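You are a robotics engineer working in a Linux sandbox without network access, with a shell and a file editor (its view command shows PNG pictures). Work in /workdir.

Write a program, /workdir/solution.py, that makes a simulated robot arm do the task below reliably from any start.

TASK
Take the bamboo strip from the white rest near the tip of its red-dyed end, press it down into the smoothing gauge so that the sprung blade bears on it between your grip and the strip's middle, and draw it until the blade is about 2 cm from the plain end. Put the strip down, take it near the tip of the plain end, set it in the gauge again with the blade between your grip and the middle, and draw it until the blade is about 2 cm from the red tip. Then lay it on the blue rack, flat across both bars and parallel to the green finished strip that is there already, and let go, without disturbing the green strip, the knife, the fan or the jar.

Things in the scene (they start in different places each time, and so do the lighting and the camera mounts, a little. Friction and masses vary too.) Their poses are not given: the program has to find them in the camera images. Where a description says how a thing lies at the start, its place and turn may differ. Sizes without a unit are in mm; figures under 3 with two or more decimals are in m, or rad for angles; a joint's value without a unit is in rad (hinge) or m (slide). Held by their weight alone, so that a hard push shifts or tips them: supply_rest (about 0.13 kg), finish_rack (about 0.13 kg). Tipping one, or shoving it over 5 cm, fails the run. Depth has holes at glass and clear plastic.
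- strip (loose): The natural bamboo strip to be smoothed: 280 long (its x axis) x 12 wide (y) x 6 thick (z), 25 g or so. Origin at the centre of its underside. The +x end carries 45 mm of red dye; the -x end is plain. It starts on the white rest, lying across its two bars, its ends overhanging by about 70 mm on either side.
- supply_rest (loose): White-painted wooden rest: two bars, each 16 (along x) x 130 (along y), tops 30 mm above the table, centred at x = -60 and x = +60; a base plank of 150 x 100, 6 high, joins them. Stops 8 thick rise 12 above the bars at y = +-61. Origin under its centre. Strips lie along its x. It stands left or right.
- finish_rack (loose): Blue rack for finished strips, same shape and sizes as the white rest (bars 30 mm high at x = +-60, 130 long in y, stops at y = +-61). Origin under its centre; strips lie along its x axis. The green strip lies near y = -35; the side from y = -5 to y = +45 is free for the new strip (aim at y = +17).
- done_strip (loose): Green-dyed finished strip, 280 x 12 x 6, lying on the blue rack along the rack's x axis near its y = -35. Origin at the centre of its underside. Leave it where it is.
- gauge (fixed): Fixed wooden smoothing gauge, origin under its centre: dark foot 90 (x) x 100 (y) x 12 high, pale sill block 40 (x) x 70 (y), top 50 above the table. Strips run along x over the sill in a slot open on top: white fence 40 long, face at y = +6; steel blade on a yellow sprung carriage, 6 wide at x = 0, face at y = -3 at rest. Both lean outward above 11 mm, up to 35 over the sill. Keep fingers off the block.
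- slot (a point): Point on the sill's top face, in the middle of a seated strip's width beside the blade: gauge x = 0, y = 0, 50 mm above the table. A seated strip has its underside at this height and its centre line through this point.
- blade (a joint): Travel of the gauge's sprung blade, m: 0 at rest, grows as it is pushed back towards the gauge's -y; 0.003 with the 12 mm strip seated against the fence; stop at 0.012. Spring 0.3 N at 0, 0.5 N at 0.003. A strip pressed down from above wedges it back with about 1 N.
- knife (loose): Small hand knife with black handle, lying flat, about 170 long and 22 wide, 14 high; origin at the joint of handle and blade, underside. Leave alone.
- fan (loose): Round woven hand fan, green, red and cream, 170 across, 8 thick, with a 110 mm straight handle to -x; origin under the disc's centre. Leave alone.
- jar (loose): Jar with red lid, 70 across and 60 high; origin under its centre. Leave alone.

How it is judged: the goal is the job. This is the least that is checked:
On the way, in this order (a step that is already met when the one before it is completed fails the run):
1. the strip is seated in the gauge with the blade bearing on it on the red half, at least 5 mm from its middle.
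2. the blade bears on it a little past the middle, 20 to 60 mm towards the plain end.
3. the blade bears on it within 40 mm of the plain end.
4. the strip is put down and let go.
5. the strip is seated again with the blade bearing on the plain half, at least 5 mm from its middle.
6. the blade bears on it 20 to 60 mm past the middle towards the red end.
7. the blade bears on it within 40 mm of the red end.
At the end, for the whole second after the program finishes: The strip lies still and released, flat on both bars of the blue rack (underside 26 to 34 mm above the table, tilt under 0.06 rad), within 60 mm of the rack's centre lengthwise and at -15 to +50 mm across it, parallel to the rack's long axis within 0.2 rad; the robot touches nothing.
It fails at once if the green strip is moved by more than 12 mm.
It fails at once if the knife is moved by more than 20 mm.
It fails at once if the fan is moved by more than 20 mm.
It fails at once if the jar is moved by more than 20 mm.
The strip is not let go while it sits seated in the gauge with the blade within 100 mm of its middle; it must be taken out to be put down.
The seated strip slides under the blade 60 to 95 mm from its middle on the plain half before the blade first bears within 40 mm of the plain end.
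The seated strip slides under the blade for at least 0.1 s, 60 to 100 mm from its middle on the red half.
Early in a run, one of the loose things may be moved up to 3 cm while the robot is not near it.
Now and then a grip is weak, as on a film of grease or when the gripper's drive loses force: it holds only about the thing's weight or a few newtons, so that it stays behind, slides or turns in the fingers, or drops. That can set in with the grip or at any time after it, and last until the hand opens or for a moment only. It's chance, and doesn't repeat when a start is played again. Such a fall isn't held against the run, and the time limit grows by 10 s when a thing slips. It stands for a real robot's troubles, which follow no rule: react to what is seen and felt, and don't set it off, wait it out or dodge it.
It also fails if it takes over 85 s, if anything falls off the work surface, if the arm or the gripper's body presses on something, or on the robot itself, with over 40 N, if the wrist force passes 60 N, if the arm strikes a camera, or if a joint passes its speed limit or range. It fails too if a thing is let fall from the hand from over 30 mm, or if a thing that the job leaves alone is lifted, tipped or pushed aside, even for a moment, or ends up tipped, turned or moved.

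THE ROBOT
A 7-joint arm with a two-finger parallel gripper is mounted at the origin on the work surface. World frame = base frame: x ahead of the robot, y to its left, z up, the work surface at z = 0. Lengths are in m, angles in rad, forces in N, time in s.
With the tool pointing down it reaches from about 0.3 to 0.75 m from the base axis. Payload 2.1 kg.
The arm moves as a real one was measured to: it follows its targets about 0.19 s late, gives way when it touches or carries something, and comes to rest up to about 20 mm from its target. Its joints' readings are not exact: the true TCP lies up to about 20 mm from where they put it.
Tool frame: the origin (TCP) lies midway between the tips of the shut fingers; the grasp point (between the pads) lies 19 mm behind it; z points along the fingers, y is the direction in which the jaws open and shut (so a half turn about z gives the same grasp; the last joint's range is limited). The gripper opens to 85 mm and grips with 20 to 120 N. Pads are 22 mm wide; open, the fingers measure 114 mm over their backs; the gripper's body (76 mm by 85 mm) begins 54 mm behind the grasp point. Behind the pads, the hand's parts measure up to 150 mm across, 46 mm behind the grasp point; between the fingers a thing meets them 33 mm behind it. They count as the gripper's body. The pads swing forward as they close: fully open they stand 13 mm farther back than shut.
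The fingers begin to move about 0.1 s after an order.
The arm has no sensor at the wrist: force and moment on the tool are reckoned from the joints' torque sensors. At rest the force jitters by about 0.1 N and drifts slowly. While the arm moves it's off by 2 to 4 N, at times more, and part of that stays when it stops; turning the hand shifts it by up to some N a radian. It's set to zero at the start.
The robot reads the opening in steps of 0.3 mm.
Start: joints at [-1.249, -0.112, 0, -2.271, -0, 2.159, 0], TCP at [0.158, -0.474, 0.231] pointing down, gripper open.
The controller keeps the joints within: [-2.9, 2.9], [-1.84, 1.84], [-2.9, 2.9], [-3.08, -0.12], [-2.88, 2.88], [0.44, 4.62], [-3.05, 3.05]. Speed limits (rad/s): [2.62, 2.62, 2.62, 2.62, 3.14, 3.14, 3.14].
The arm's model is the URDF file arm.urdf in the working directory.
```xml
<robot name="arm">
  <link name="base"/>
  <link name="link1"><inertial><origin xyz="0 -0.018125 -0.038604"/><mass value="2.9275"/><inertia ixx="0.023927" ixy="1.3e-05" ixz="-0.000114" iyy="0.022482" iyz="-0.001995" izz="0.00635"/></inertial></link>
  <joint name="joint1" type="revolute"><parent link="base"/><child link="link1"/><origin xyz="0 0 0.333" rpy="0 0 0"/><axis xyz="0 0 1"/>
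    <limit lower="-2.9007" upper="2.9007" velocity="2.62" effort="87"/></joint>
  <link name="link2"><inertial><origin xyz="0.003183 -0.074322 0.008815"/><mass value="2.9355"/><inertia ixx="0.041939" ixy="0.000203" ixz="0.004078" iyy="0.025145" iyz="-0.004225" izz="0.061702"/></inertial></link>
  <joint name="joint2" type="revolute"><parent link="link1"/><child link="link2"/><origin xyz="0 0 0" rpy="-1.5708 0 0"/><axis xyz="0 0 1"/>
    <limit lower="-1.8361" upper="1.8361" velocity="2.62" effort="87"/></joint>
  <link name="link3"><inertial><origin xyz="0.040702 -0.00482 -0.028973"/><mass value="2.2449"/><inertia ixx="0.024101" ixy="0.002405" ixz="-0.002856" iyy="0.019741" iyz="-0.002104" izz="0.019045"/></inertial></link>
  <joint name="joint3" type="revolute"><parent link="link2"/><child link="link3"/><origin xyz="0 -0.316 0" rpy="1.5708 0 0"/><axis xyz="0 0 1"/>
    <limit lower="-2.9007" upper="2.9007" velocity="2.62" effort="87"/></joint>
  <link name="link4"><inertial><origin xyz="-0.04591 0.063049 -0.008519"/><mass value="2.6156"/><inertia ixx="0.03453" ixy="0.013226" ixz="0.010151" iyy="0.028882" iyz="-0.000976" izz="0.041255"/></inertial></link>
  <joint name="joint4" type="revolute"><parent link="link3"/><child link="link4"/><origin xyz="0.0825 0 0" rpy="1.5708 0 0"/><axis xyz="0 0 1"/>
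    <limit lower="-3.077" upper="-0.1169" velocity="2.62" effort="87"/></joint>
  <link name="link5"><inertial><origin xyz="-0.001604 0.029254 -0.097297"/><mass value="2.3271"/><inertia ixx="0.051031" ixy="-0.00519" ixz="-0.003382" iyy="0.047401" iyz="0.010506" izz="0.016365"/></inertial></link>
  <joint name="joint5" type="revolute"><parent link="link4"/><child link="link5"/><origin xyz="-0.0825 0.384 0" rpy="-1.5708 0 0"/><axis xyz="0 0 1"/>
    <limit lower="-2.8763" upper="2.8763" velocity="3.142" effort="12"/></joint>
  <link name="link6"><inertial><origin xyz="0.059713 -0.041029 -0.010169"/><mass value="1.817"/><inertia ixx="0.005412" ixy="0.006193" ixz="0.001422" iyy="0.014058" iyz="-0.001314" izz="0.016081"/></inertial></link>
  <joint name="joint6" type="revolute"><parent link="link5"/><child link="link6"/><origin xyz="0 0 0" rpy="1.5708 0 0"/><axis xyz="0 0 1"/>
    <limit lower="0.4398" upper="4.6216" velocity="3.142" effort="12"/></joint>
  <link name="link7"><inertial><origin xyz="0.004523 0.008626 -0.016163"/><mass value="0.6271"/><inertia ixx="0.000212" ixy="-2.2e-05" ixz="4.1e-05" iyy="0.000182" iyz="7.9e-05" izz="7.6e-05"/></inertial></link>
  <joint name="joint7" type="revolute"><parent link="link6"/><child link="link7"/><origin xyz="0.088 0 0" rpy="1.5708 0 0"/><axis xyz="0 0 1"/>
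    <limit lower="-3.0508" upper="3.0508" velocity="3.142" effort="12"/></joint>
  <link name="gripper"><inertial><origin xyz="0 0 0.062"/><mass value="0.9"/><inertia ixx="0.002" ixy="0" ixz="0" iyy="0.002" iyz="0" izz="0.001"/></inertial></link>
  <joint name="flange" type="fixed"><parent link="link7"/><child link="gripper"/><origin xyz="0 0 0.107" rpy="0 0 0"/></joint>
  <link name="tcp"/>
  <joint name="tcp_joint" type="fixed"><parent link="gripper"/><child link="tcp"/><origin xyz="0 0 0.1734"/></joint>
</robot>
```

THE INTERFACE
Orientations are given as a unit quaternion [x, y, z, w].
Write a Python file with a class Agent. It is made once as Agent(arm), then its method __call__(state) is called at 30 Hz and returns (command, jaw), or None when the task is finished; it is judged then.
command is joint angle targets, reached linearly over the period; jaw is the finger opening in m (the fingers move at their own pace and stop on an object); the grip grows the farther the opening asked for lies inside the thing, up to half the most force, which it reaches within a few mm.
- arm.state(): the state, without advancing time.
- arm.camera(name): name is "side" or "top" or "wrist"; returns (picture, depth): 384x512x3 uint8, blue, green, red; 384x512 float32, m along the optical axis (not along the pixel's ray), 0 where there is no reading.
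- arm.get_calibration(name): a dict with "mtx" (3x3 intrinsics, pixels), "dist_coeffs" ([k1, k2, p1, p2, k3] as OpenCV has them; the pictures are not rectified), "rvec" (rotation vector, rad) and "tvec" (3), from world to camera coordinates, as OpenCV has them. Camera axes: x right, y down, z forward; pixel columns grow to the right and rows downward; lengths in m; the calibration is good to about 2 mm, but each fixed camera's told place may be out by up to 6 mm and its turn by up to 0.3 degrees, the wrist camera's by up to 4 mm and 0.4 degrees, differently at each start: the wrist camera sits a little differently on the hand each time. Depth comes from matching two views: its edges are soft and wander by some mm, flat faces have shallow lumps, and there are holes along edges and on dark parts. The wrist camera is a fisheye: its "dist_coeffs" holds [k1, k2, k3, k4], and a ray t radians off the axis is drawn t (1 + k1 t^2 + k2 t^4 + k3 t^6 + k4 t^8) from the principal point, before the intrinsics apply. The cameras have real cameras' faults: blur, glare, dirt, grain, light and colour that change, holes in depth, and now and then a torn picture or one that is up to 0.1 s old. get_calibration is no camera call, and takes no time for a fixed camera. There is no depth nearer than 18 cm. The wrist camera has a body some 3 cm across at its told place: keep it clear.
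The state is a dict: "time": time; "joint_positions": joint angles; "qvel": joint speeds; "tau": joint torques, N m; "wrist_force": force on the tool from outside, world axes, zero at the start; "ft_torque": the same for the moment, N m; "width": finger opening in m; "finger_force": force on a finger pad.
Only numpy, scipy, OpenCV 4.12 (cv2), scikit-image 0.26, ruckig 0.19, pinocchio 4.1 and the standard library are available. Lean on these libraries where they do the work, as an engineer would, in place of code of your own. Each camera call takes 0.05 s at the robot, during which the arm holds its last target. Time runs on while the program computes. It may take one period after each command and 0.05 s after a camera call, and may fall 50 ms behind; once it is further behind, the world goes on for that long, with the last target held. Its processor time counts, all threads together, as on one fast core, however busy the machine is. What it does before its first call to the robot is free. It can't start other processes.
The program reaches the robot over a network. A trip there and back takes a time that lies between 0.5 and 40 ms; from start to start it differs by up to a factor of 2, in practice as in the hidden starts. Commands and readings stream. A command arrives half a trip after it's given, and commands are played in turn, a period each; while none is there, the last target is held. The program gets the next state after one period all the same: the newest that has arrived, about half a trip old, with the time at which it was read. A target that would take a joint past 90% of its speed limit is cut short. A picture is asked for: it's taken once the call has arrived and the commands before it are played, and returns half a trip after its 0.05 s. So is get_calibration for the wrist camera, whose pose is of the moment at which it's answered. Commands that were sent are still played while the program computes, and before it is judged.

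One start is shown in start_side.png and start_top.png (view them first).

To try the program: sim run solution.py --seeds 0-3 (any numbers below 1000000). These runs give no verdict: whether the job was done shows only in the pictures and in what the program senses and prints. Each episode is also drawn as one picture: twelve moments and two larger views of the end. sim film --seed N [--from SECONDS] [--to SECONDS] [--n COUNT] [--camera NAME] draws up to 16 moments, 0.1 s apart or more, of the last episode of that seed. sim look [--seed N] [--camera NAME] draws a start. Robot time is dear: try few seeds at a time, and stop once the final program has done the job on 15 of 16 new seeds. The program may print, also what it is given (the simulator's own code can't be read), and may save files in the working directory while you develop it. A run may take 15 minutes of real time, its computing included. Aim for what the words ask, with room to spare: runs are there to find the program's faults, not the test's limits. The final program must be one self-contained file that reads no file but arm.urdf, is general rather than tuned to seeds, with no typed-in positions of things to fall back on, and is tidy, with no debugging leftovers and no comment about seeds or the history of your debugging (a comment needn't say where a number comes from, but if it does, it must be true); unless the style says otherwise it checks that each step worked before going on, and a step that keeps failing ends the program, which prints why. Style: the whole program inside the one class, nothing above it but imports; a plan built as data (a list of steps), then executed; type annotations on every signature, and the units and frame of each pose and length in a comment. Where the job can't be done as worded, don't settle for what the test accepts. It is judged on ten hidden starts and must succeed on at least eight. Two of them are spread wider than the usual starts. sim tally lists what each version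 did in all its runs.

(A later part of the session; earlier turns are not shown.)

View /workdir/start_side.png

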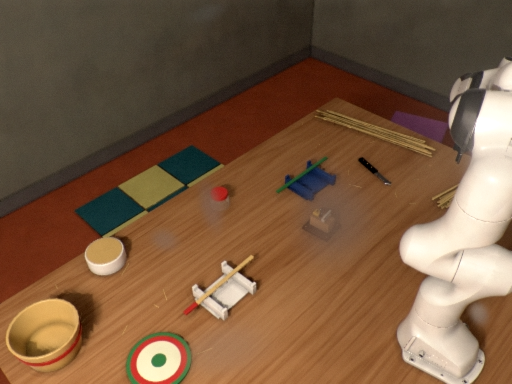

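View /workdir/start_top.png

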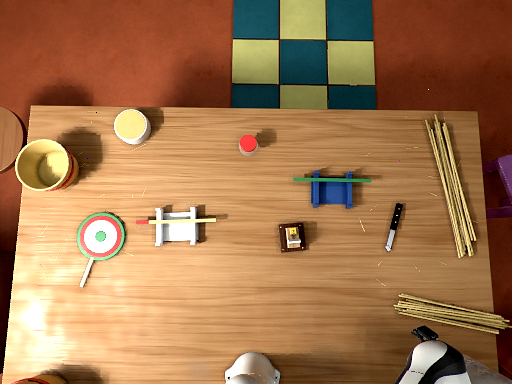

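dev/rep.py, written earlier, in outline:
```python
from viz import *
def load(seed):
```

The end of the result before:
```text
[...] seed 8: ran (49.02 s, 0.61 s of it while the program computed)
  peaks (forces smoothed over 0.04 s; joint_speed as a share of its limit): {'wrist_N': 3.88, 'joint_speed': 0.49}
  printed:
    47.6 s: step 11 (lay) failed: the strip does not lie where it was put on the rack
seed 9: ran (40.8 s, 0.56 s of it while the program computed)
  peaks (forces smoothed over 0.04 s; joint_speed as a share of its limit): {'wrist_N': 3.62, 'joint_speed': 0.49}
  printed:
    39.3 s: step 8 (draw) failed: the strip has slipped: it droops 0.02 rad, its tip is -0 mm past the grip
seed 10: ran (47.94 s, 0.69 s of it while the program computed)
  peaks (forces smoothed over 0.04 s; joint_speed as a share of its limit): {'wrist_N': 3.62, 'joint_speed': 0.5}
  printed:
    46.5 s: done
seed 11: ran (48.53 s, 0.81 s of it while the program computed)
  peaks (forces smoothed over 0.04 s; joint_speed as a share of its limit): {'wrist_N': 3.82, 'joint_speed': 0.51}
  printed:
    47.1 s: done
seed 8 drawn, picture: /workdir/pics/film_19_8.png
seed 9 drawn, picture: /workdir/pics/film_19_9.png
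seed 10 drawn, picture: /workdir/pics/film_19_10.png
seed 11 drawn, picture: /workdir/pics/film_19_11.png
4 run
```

```bash
cd /workdir; for s in 8 9 10 11; do python3 dev/rep.py $s; done; python3 dev/rep.py 8 26 27 28 >/dev/null; cp m.png m2.png; python3 dev/rep.py 9 21 22 23 >/dev/null; python3 -c "
import cv2,numpy as np;cv2.imwrite('m.png',np.hstack([cv2.imread('m2.png'),cv2.imread('m.png')]))"
```

View /workdir/m.png

```text
 0   0.0          cpu0.00  | err 0.0 0.1 | cam [-0.  -0.  -0.2] strip [ 520.   128.    30.  1505.3]
 1   4.2 take     cpu0.41 re0.90 st0.92 le0.67 ri0.67 | err 1.3 2.5 | cam [ 0.3 -0.9  2.8] strip [ 519.1  134.8   30.  1482.6]
 2   5.5 take     cpu0.04 re0.88 st0.92 le0.83 ri0.83 | err 1.0 2.7 | cam [ 0.7 -1.1  2.9] strip [ 519.1  136.4   30.  1486.1]
 3   6.6 take     cpu0.04 re0.92 st0.78 le0.83 ri0.83 | err 1.3 1.1 | cam [ 1.  -1.1  2.9] strip [ 519.1  136.1   30.1 1484.8]
 4   8.2 take     cpu0.06 st0.97 | err 1.0 2.1 | tip 20.1 y -0.3 z -4.0 droop 0.008 yaw 0.000
 5  10.2 seat     cpu0.13 ga0.87 st0.97 | err 1.2 2.1 | tip 20.2 y -0.2 z -4.1 droop 0.008 yaw 0.000 | slot [40.6  4.4 53.1]
 6  11.2 seat     cpu0.07 ga0.94 st1.00 | err 0.6 1.2 | tip 20.2 y -0.2 z -4.2 droop 0.008 yaw 0.001 | slot [35.   0.1 21.4]
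 7  12.2 seat     cpu0.06 ga0.92 st1.00 | err 0.9 3.0 | tip 20.5 y -0.2 z -4.3 droop -0.012 yaw 0.004 | slot [34.4 -0.   0.8]
 8  13.6 draw     cpu0.08 ga0.89 st1.00 | err 0.5 2.9 | tip 20.5 y -0.2 z -4.3 droop -0.013 yaw 0.003 | slot [-10.   -0.    0.3]
 9  15.3 draw     cpu0.07 ga0.96 st1.00 | err 0.3 1.9 | tip 20.5 y -0.2 z -4.2 droop -0.020 yaw 0.001 | slot [-65.3  -0.    0.7]
10  16.9 draw     cpu0.08 ga0.94 st1.00 | err 0.2 1.0 | tip 20.4 y -0.1 z -4.0 droop -0.027 yaw -0.001 | slot [-120.1   -0.1    0.8]
11  17.9 lift_out cpu0.06 st0.97 | err 1.2 5.9 | tip 20.4 y -0.0 z -3.9 droop 0.003 yaw 0.000
12  19.7 lay      cpu0.23 re0.98 st0.95 | err 1.7 2.2 | tip 20.2 y -0.1 z -4.1 droop 0.005 yaw 0.001
13  20.9 lay      cpu0.08 re0.85 st0.95 | err 0.5 1.3 | tip 20.3 y -0.2 z -4.1 droop 0.004 yaw 0.001
14  23.3 lay      cpu0.07 re1.00 st0.70 | err 0.6 2.2 | cam [ 1.1 -1.   2.2] strip [ 535.   141.9   30.  1517.6]
15  26.8 take     cpu0.20 re0.82 st0.81 le0.83 ri0.67 | err 0.5 3.6 | cam [ 1.  -1.1  2.2] strip [ 534.6  136.8   30.  1517.7]
16  28.0 take     cpu0.02 re0.87 st0.98 le0.83 ri0.83 | err 0.5 3.1 | cam [ 1.1 -1.2  2.2] strip [ 534.4  137.2   30.  1519.3]
17  28.9 take     cpu0.03 re0.88 st0.92 le0.83 ri0.83 | err 1.0 2.9 | cam [ 1.1 -1.3  2.2] strip [ 533.9  138.    30.  1519.9]
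18  30.6 take     cpu0.07 st0.98 | err 1.5 3.1 | tip 19.5 y 0.1 z -3.8 droop 0.002 yaw 0.000
19  32.3 seat     cpu0.12 ga0.89 st0.95 | err 1.1 3.5 | tip 18.5 y 0.0 z -3.7 droop 0.008 yaw -0.000 | slot [38.6  0.3 52. ]
20  33.3 seat     cpu0.08 ga0.88 st0.97 | err 0.7 1.5 | tip 17.4 y 0.0 z -3.6 droop 0.013 yaw -0.001 | slot [35.6  0.5 20.7]
21  34.3 seat     cpu0.07 ga0.90 st1.00 | err 1.1 1.9 | tip 21.9 y 0.1 z -3.5 droop -0.026 yaw -0.001 | slot [30.8 -0.3  2.3]
22  35.4 seat     cpu0.07 ga0.89 st0.95 | err 1.5 1.4 | tip 21.1 y 0.1 z -3.5 droop -0.032 yaw -0.001 | slot [35.9 -0.4  1.3]
23  36.8 draw     cpu0.07 ga0.76 st1.00 | err 0.7 3.4 | tip 20.4 y 0.1 z -3.4 droop -0.045 yaw -0.000 | slot [-9.2  0.1  1.6]
24  38.5 draw     cpu0.08 ga0.80 st0.95 | err 0.2 1.4 | tip 19.8 y 0.0 z -3.3 droop -0.059 yaw 0.001 | slot [-65.    0.2   1.6]
25  40.1 draw     cpu0.08 ga0.94 st1.00 | err 0.5 1.4 | tip 19.9 y 0.1 z -3.2 droop -0.071 yaw 0.003 | slot [-120.4   -0.     1.7]
26  41.1 lift_out cpu0.06 st0.93 | err 1.1 1.0 | tip 26.5 y 0.2 z -4.1 droop 0.062 yaw -0.004
27  43.1 lay      cpu0.33 ra0.83 gr0.93 st0.90 | err 2.4 5.3 | tip 33.2 y 0.2 z -5.1 droop 0.092 yaw -0.006
28  44.2 lay      cpu0.09 ra0.80 gr0.78 st0.98 | err 1.0 1.6 | tip 40.4 y 0.2 z -5.3 droop 0.094 yaw -0.007
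29  47.6 lay      cpu0.08 ra0.77 gr0.88 st0.86 | err 1.2 3.0 | cam [ 0.9 -1.2  2. ] strip [ 686.7  -92.6   30.  1486.3]
[(0.4, 'take'), (8.2, 'seat'), (12.2, 'draw'), (16.9, 'lift_out'), (17.9, 'lay'), (23.3, 'take'), (30.6, 'seat'), (35.4, 'draw'), (40.1, 'lift_out'), (41.1, 'take'), (41.1, 'lay')]
 0   0.0          cpu0.01  | err 0.1 0.1 | cam [-0.   0.   0.1] strip [ 536.   160.    30.  1701.7]
 1   4.3 take     cpu0.34 re1.00 st0.92 le0.83 ri0.83 | err 1.3 2.6 | cam [-0.3  2.3  4.2] strip [ 527.3  165.1   30.  1728.8]
 2   6.2 take     cpu0.04 re0.96 st0.80 le1.00 ri0.83 | err 1.1 2.5 | cam [-0.6  2.1  4.4] strip [ 527.4  159.3   30.  1717.4]
 3   7.1 take     cpu0.05 re0.90 st0.94 le1.00 ri0.83 | err 1.0 1.7 | cam [-0.7  2.1  4.4] strip [ 527.8  158.1   30.  1719.1]
 4   8.7 take     cpu0.08 st0.89 | err 1.3 1.7 | tip 19.3 y -0.2 z -3.8 droop 0.003 yaw -0.001
 5  10.9 seat     cpu0.13 ga0.95 st0.94 | err 1.4 3.0 | tip 19.4 y -0.1 z -3.8 droop 0.009 yaw -0.001 | slot [35.7 -8.2 51.5]
 6  11.9 seat     cpu0.07 ga0.96 st0.91 | err 0.8 2.0 | tip 19.5 y -0.2 z -3.8 droop 0.018 yaw -0.000 | slot [35.2  0.5 20.5]
 7  13.0 seat     cpu0.07 ga0.94 st0.92 | err 1.1 2.6 | tip 19.6 y -0.2 z -3.8 droop 0.022 yaw -0.000 | slot [35.1 -0.3 -1.2]
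 8  14.3 draw     cpu0.07 ga0.87 st0.90 | err 1.3 1.2 | tip 19.3 y -0.2 z -3.7 droop 0.006 yaw -0.000 | slot [-10.4  -0.1   0.6]
 9  16.0 draw     cpu0.08 ga0.96 st1.00 | err 0.4 3.1 | tip 19.3 y -0.1 z -3.6 droop 0.004 yaw -0.003 | slot [-65.5  -0.1   0.1]
10  17.7 draw     cpu0.07 ga0.94 st1.00 | err 0.7 1.8 | tip 19.3 y -0.1 z -3.4 droop 0.006 yaw -0.006 | slot [-120.7   -0.    -0.6]
11  18.7 lift_out cpu0.06 st0.97 | err 1.5 5.2 | tip 19.3 y -0.1 z -3.4 droop 0.007 yaw -0.002
12  20.0 lay      cpu0.25 re0.96 st0.98 | err 1.3 0.9 | tip 19.4 y -0.1 z -3.4 droop 0.004 yaw -0.002
13  21.2 lay      cpu0.07 re0.84 st0.90 | err 0.8 2.4 | tip 19.5 y -0.1 z -3.3 droop 0.003 yaw -0.001
14  23.6 lay      cpu0.07 re0.93 st0.78 | err 0.7 1.8 | cam [-0.9  2.3  4. ] strip [ 551.9  157.4   30.  1741.9]
15  27.1 take     cpu0.22 re0.79 st0.94 le0.50 ri1.00 | err 0.7 3.1 | cam [-0.8  2.2  4.2] strip [ 552.1  159.1   30.  1745.5]
16  28.3 take     cpu0.04 re0.85 st0.96 le0.67 ri1.00 | err 1.0 1.6 | cam [-0.8  2.3  4.1] strip [ 551.6  159.8   29.9 1746.4]
17  29.4 take     cpu0.04 re0.96 st0.94 le0.33 ri1.00 | err 1.1 0.2 | cam [-0.8  2.3  4.3] strip [ 551.3  159.7   29.9 1746.1]
18  31.0 take     cpu0.05 st0.91 | err 1.0 2.2 | tip 19.2 y -0.0 z -3.6 droop 0.008 yaw -0.001
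19  32.6 seat     cpu0.12 ga0.98 st0.89 | err 1.0 2.2 | tip 19.0 y -0.1 z -3.4 droop 0.009 yaw -0.001 | slot [31.1  0.1 51.2]
20  33.6 seat     cpu0.07 ga0.98 st0.94 | err 0.7 0.8 | tip 19.0 y -0.0 z -3.4 droop 0.010 yaw -0.002 | slot [35.   0.2 21.2]
21  34.6 seat     cpu0.04 ga0.98 st1.00 | err 1.1 2.7 | tip 18.9 y -0.1 z -3.4 droop -0.013 yaw -0.004 | slot [35.4 -0.2  1.2]
22  36.0 draw     cpu0.07 ga0.91 st0.92 | err 0.9 2.5 | tip 19.1 y -0.1 z -3.3 droop -0.017 yaw -0.001 | slot [-10.   -0.    0.6]
23  37.7 draw     cpu0.07 ga0.91 st0.94 | err 0.2 1.8 | tip 19.3 y -0.1 z -3.1 droop -0.027 yaw 0.000 | slot [-65.8   0.1   0.9]
24  39.3 draw     cpu0.07 ga0.91 st1.00 | err 0.4 1.6 | tip -0.3 y 0.0 z -1.9 droop 0.018 yaw 0.002 | slot [-100.9    0.5  -13. ]
[(0.4, 'take'), (8.7, 'seat'), (13.0, 'draw'), (17.7, 'lift_out'), (18.7, 'lay'), (23.6, 'take'), (31.0, 'seat'), (34.6, 'draw')]
 0   0.0          cpu0.00  | err 0.0 0.0 | cam [-0.  -0.  -0.5] strip [ 628.   -68.    30.  1636.2]
 1   3.8 take     cpu0.48 re0.98 st0.79 le0.50 ri0.67 | err 1.9 3.0 | cam [-1.2 -1.5  0.5] strip [ 628.5  -66.8   30.  1643.7]
 2   5.6 take     cpu0.04 re0.98 st0.92 le0.83 ri0.67 | err 1.2 3.6 | cam [-1.4 -1.6  0.9] strip [ 628.5  -66.3   30.  1643.2]
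 3   6.6 take     cpu0.03 re0.89 st0.83 le0.83 ri0.83 | err 0.9 2.3 | cam [-1.2 -1.6  1. ] strip [ 628.8  -64.2   30.1 1644.7]
 4   8.1 take     cpu0.09 st1.00 | err 1.2 1.4 | tip 19.1 y 0.0 z -3.7 droop 0.005 yaw 0.000
 5   9.7 seat     cpu0.16 ga0.89 st0.94 | err 1.3 1.8 | tip 19.1 y 0.0 z -3.7 droop 0.006 yaw 0.001 | slot [37.6  3.3 52.8]
 6  10.7 seat     cpu0.07 ga0.87 st1.00 | err 1.0 1.1 | tip 18.9 y -0.0 z -3.7 droop 0.006 yaw 0.001 | slot [34.8  0.6 21. ]
 7  11.9 seat     cpu0.08 ga0.95 st0.97 | err 1.0 3.0 | tip 19.3 y -0.1 z -3.7 droop -0.010 yaw 0.002 | slot [34.  -0.2  0.6]
 8  13.3 draw     cpu0.07 ga0.86 st0.97 | err 1.0 3.4 | tip 19.5 y -0.1 z -3.7 droop -0.016 yaw 0.001 | slot [-9.7  0.1  0.8]
 9  14.9 draw     cpu0.07 ga0.96 st0.91 | err 0.2 1.5 | tip 19.3 y -0.1 z -3.7 droop -0.023 yaw 0.000 | slot [-65.    0.    0.5]
10  16.6 draw     cpu0.07 ga0.85 st0.94 | err 0.4 1.5 | tip 19.3 y -0.0 z -3.7 droop -0.030 yaw -0.001 | slot [-120.3    0.1    0.7]
11  17.6 lift_out cpu0.07 st0.86 | err 1.2 5.3 | tip 19.3 y -0.1 z -3.6 droop 0.002 yaw -0.002
12  19.8 lay      cpu0.25 re0.90 st0.98 | err 1.1 2.5 | tip 19.2 y -0.1 z -3.5 droop 0.003 yaw -0.002
13  20.9 lay      cpu0.07 re0.86 st0.95 | err 1.0 1.2 | tip 19.3 y 0.0 z -3.4 droop 0.001 yaw -0.001
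14  23.3 lay      cpu0.08 re0.95 st0.80 | err 0.8 3.0 | cam [-1.1 -1.6  0.5] strip [ 644.6  -66.1   30.  1700.3]
15  26.8 take     cpu0.31 re0.82 st0.81 le0.83 ri0.83 | err 1.0 2.7 | cam [-1.1 -1.5  0.5] strip [ 643.6  -70.1   30.1 1703.6]
16  28.6 take     cpu0.02 re0.89 st0.94 le0.83 ri0.83 | err 1.1 2.8 | cam [-1.1 -1.4  0.4] strip [ 643.8  -70.    30.1 1703.1]
17  29.5 take     cpu0.03 re0.96 st1.00 le0.83 ri0.83 | err 0.6 2.4 | cam [-1.1 -1.4  0.3] strip [ 643.9  -70.1   30.1 1702.8]
18  31.1 take     cpu0.03 st0.95 | err 0.8 1.3 | tip 20.4 y 0.2 z -3.5 droop 0.003 yaw -0.000
19  33.1 seat     cpu0.12 ga0.85 st0.95 | err 1.8 3.8 | tip 19.9 y 0.2 z -3.5 droop 0.007 yaw 0.001 | slot [36.7 -0.2 52.8]
20  34.1 seat     cpu0.07 ga0.84 st0.92 | err 1.2 1.5 | tip 19.6 y 0.3 z -3.5 droop 0.009 yaw -0.000 | slot [35.1  0.6 20.8]
21  35.2 seat     cpu0.07 ga0.86 st0.97 | err 1.0 3.7 | tip 18.4 y 0.2 z -3.6 droop -0.010 yaw -0.005 | slot [36.5  0.2  0.7]
22  36.6 draw     cpu0.08 ga0.82 st0.92 | err 0.4 1.7 | tip 16.9 y 0.2 z -3.6 droop -0.002 yaw -0.006 | slot [-8.5  0.1 -1.3]
23  38.3 draw     cpu0.07 ga0.86 st0.95 | err 1.3 1.3 | tip 18.4 y 0.1 z -3.5 droop 0.000 yaw 0.000 | slot [-67.2   0.1  -0.5]
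24  39.9 draw     cpu0.08 ga0.94 st0.97 | err 0.7 4.7 | tip 17.6 y 0.1 z -3.4 droop 0.002 yaw 0.001 | slot [-120.2    0.1   -1.9]
25  41.0 lift_out cpu0.06 st0.95 | err 0.4 2.1 | tip 18.8 y 0.2 z -3.3 droop 0.009 yaw 0.000
26  42.9 lay      cpu0.34 ra0.64 gr0.93 st1.00 | err 0.9 2.4 | tip 19.4 y 0.2 z -3.7 droop 0.005 yaw -0.001
27  44.0 lay      cpu0.08 ra0.53 gr0.95 st1.00 | err 0.8 1.3 | tip 20.2 y 0.2 z -4.0 droop 0.003 yaw -0.001
28  46.5 lay      cpu0.09 ra0.69 gr0.84 st0.98 | err 0.6 1.4 | cam [-1.  -1.5 -0.2] strip [ 652.   174.4   30.1 1504.6]
[(0.4, 'take'), (8.1, 'seat'), (11.9, 'draw'), (16.6, 'lift_out'), (17.6, 'lay'), (23.3, 'take'), (31.1, 'seat'), (35.2, 'draw'), (39.9, 'lift_out'), (41.0, 'take'), (41.0, 'lay')]
 0   0.0          cpu0.01  | err 0.0 0.1 | cam [-0.  -0.  -0.5] strip [ 536.   280.    30.  1570.8]
 1   4.9 take     cpu0.40 re0.92 st0.85 le0.83 ri0.67 | err 1.3 1.7 | cam [-2.8  1.3  1.1] strip [ 543.6  282.6   30.  1579.3]
 2   6.7 take     cpu0.04 re0.88 st0.83 le1.00 ri0.50 | err 1.2 2.2 | cam [-2.9  1.3  1.4] strip [ 544.   283.5   30.  1583.9]
 3   8.1 take     cpu0.03 re0.91 st0.88 le1.00 ri0.83 | err 1.2 2.7 | cam [-3.   1.3  1.7] strip [ 544.2  283.1   30.  1585.7]
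 4   9.7 take     cpu0.06 st1.00 | err 1.5 2.4 | tip 19.6 y -0.3 z -3.8 droop 0.006 yaw 0.000
 5  11.7 seat     cpu0.12 ga0.85 st0.95 | err 1.9 3.3 | tip 19.5 y -0.3 z -4.0 droop 0.006 yaw 0.001 | slot [41.9  6.2 53.8]
 6  12.8 seat     cpu0.06 ga0.85 st0.97 | err 1.0 1.4 | tip 19.5 y -0.3 z -4.2 droop 0.006 yaw 0.001 | slot [35.7 -0.  21.3]
 7  13.8 seat     cpu0.08 ga0.92 st0.97 | err 0.8 2.7 | tip 19.2 y -0.3 z -4.4 droop -0.015 yaw 0.002 | slot [35.4  0.   0.8]
 8  15.2 draw     cpu0.06 ga0.91 st1.00 | err 0.6 1.9 | tip 19.1 y -0.3 z -4.5 droop -0.018 yaw 0.002 | slot [-10.2   0.    0.5]
 9  16.8 draw     cpu0.07 ga0.93 st0.94 | err 0.3 0.7 | tip 18.9 y -0.2 z -4.5 droop -0.027 yaw 0.001 | slot [-65.1   0.1   0.8]
10  18.5 draw     cpu0.08 ga0.96 st0.83 | err 0.5 1.9 | tip 18.7 y -0.2 z -4.5 droop -0.032 yaw 0.001 | slot [-120.     0.1    0.4]
11  19.5 lift_out cpu0.06 st0.89 | err 1.5 1.3 | tip 19.3 y -0.2 z -4.5 droop 0.005 yaw 0.000
12  20.9 lay      cpu0.26 re0.90 st0.90 | err 2.1 3.1 | tip 19.1 y -0.2 z -4.5 droop 0.005 yaw -0.001
13  22.1 lay      cpu0.08 re0.86 st0.92 | err 0.6 1.8 | tip 19.3 y -0.2 z -4.5 droop 0.003 yaw -0.000
14  24.6 lay      cpu0.07 re0.90 st0.90 | err 0.7 2.4 | cam [-3.1  1.4  0.5] strip [ 514.9  289.3   30.  1555.3]
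15  28.0 take     cpu0.32 re0.82 st0.89 le0.33 ri1.00 | err 0.4 3.0 | cam [-3.4  1.   0.7] strip [ 513.9  289.1   30.  1556.1]
16  29.2 take     cpu0.02 re0.88 st0.85 le0.83 ri1.00 | err 0.8 2.2 | cam [-3.5  0.9  0.8] strip [ 513.9  289.3   30.  1555.1]
17  30.2 take     cpu0.03 re0.96 st0.88 le0.50 ri1.00 | err 1.0 0.6 | cam [-3.6  0.8  0.7] strip [ 513.6  289.5   30.  1555.2]
18  31.8 take     cpu0.05 st1.00 | err 1.4 2.6 | tip 18.3 y -0.3 z -3.7 droop 0.010 yaw -0.002
19  33.3 seat     cpu0.12 ga0.88 st0.89 | err 0.9 2.4 | tip 18.7 y -0.4 z -3.4 droop 0.009 yaw -0.002 | slot [33.1 -0.5 52.7]
20  34.3 seat     cpu0.07 ga0.86 st0.88 | err 0.6 2.7 | tip 18.3 y -0.3 z -3.4 droop 0.008 yaw -0.002 | slot [34.9 -0.4 22.2]
21  35.4 seat     cpu0.08 ga0.86 st0.89 | err 0.9 2.9 | tip 17.7 y -0.3 z -3.5 droop -0.009 yaw -0.002 | slot [35.3 -0.   0.8]
22  36.8 draw     cpu0.07 ga0.76 st0.98 | err 0.6 2.0 | tip 18.6 y -0.2 z -3.5 droop -0.015 yaw -0.002 | slot [-10.4   0.1   0.7]
23  38.4 draw     cpu0.09 ga0.91 st0.94 | err 0.4 1.8 | tip 18.9 y -0.1 z -3.4 droop -0.024 yaw -0.002 | slot [-65.4   0.1   1. ]
24  40.1 draw     cpu0.07 ga0.96 st0.97 | err 0.9 1.3 | tip 18.9 y -0.1 z -3.3 droop -0.025 yaw 0.002 | slot [-120.2   -0.     0.1]
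25  41.1 lift_out cpu0.07 st0.95 | err 1.9 3.2 | tip 20.6 y -0.1 z -3.2 droop -0.004 yaw 0.001
26  43.4 lay      cpu0.38 ra0.65 gr0.84 st0.98 | err 2.3 2.7 | tip 20.0 y -0.2 z -3.7 droop 0.004 yaw -0.001
27  44.6 lay      cpu0.08 ra0.75 gr0.74 st0.98 | err 0.9 1.4 | tip 19.8 y -0.3 z -3.8 droop 0.004 yaw -0.001
28  47.1 lay      cpu0.10 ra0.75 gr0.68 st1.00 | err 0.5 1.0 | cam [-3.3  0.7  0.4] strip [ 574.9 -281.2   30.  1577.9]
[(0.5, 'take'), (9.7, 'seat'), (13.8, 'draw'), (18.5, 'lift_out'), (19.5, 'lay'), (24.6, 'take'), (31.8, 'seat'), (35.4, 'draw'), (40.1, 'lift_out'), (41.1, 'take'), (41.1, 'lay')]
```

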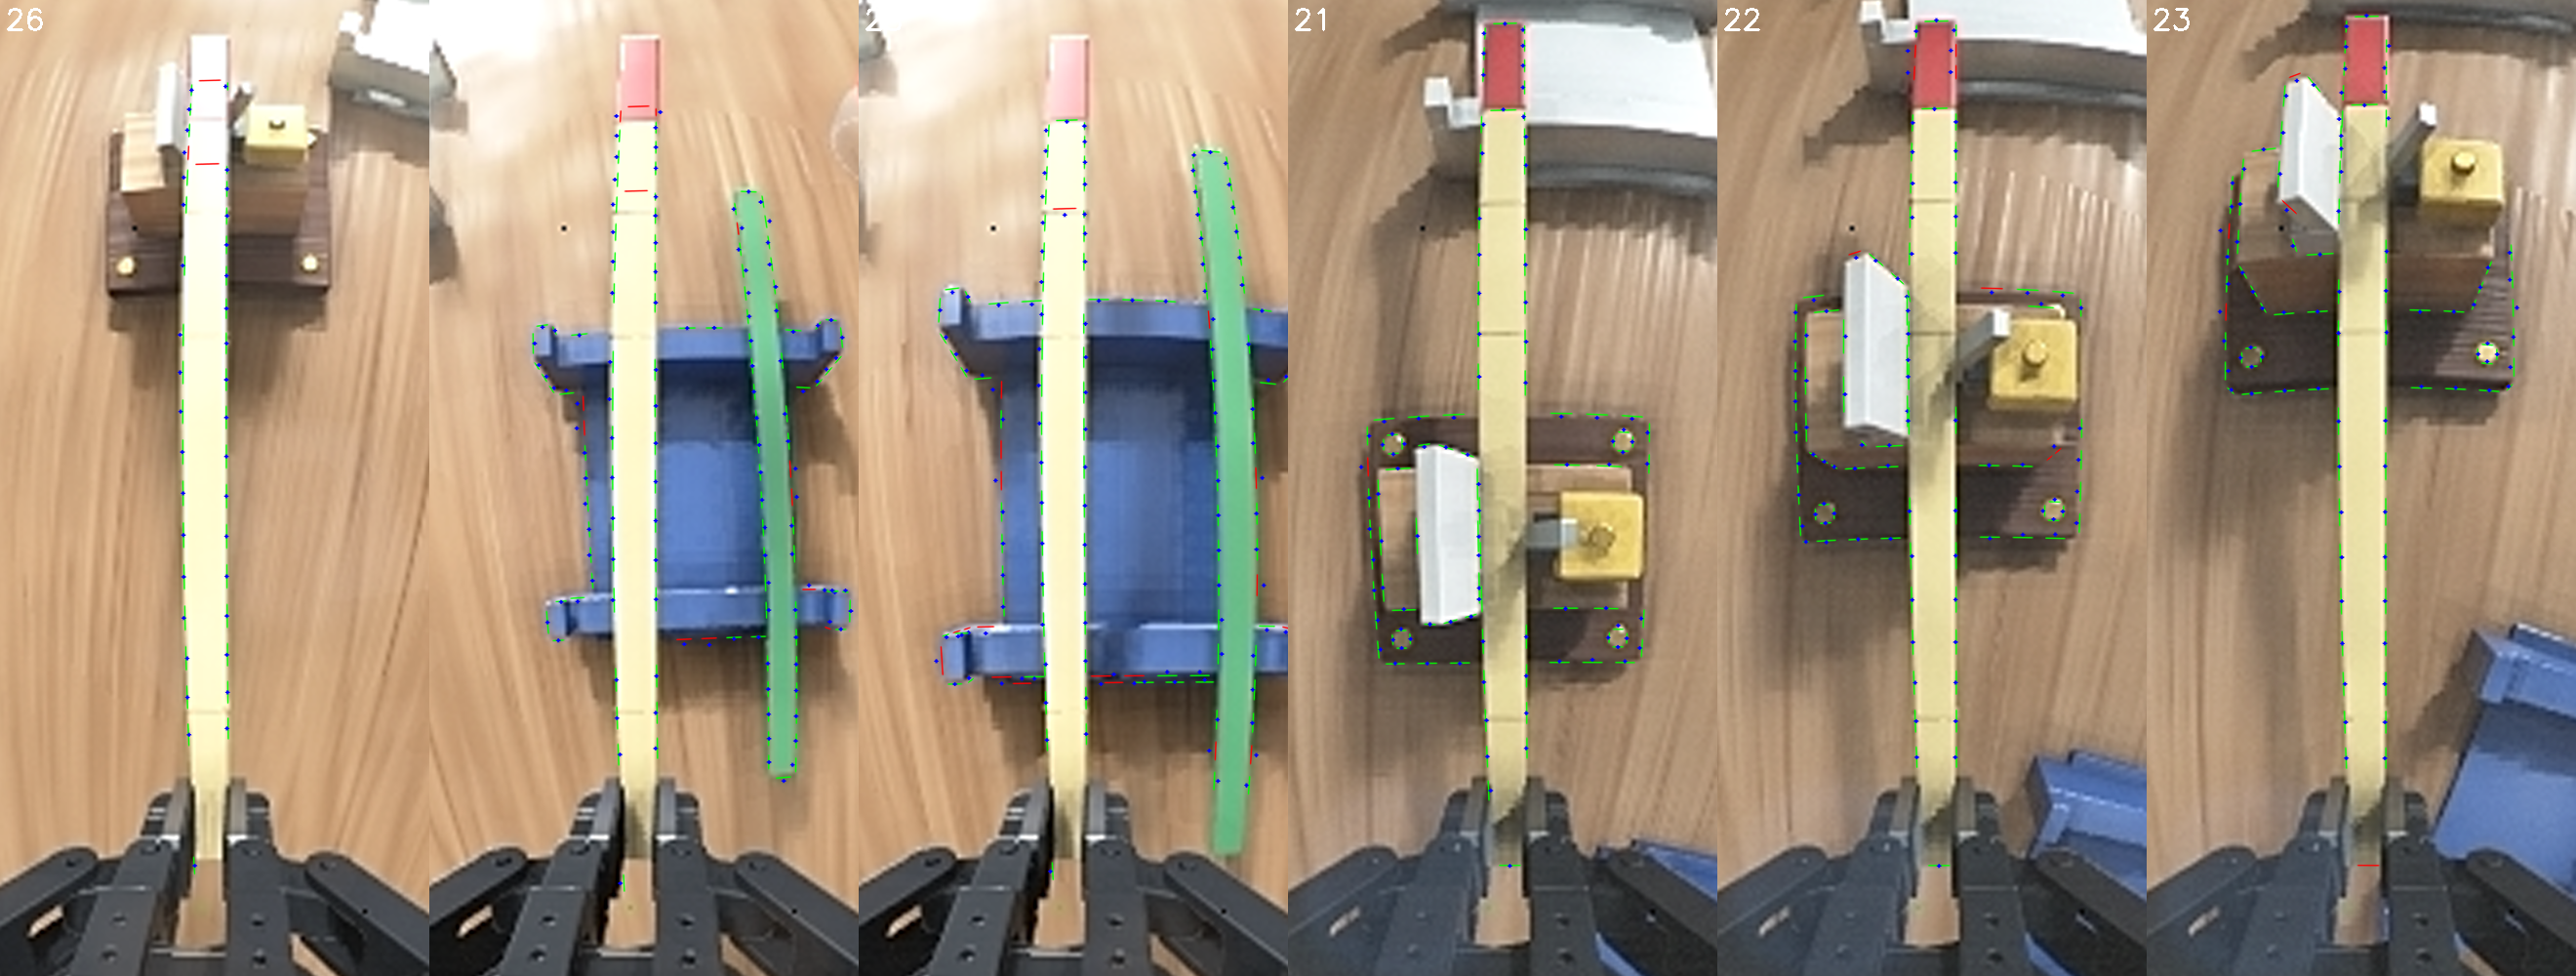

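```bash
cd /workdir; cat > dev/nodes.py <<'E'
from rep import *
from scipy.signal import find_peaks
for seed in (3,8,9,10,11):
    R,A=load(seed);ff=np.array([(l['finger_force'],l['width']) for l in R['log'] if l['jaw']==0 and l['width']<.012]);print(seed,'force',np.percentile(ff[:,0],[0,2,50,100]),np.percentile(ff[:,1],[0,100]))
    for i in (3,17):
        L=R['looks'][i];put(A,L['post']);x=np.arange(-.135,.09,.00025);g=cv2.cvtColor(L['pic'],cv2.COLOR_BGR2GRAY).astype(np.float32)
        pts=np.array([[(a,b,.006) for a in x] for b in(-.003,0,.003)]);p=cv2.remap(g,A.project(A.apply(A.world('strip'),pts),A.world('camera')).astype(np.float32),None,cv2.INTER_CUBIC).mean(0)
        r=(np.roll(p,8)+np.roll(p,-8))/2-p;k=find_peaks(r[8:-8],height=4,distance=30)[0]+8;print('  ',(x[k]*1e3).round(1),r[k].round())
E
python3 dev/nodes.py
```

```text
3 force [15.629 59.61  59.69  60.294] [0.01  0.011]
   [-86.2  18.5  58.5] [23. 32. 26.]
   [-86.   19.5  59.8] [41. 18. 61.]
8 force [14.986 59.762 59.824 60.415] [0.01  0.011]
   [-85.7  18.5  58.3] [ 5. 21. 17.]
   [-86.   19.5  59.5] [44. 30. 36.]
9 force [15.474 59.681 59.724 60.345] [0.01  0.011]
   [-85.5  19.5  38.5  59.3] [29. 29.  9. 20.]
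   [-126.2  -86.    18.8   59. ] [ 6. 22. 48. 56.]
10 force [15.35  59.738 59.768 60.342] [0.01  0.011]
   [-86.   18.8  58.8] [17. 12. 50.]
   [-86.   19.5  59. ] [13. 45. 56.]
11 force [15.364 59.643 59.677 60.28 ] [0.01  0.011]
   [-86.7   2.5  19.   29.3  58.8  86.5] [20.  4. 35.  4. 17.  5.]
   [-129.8  -86.    19.8   59.3] [ 5. 55. 32. 32.]
```

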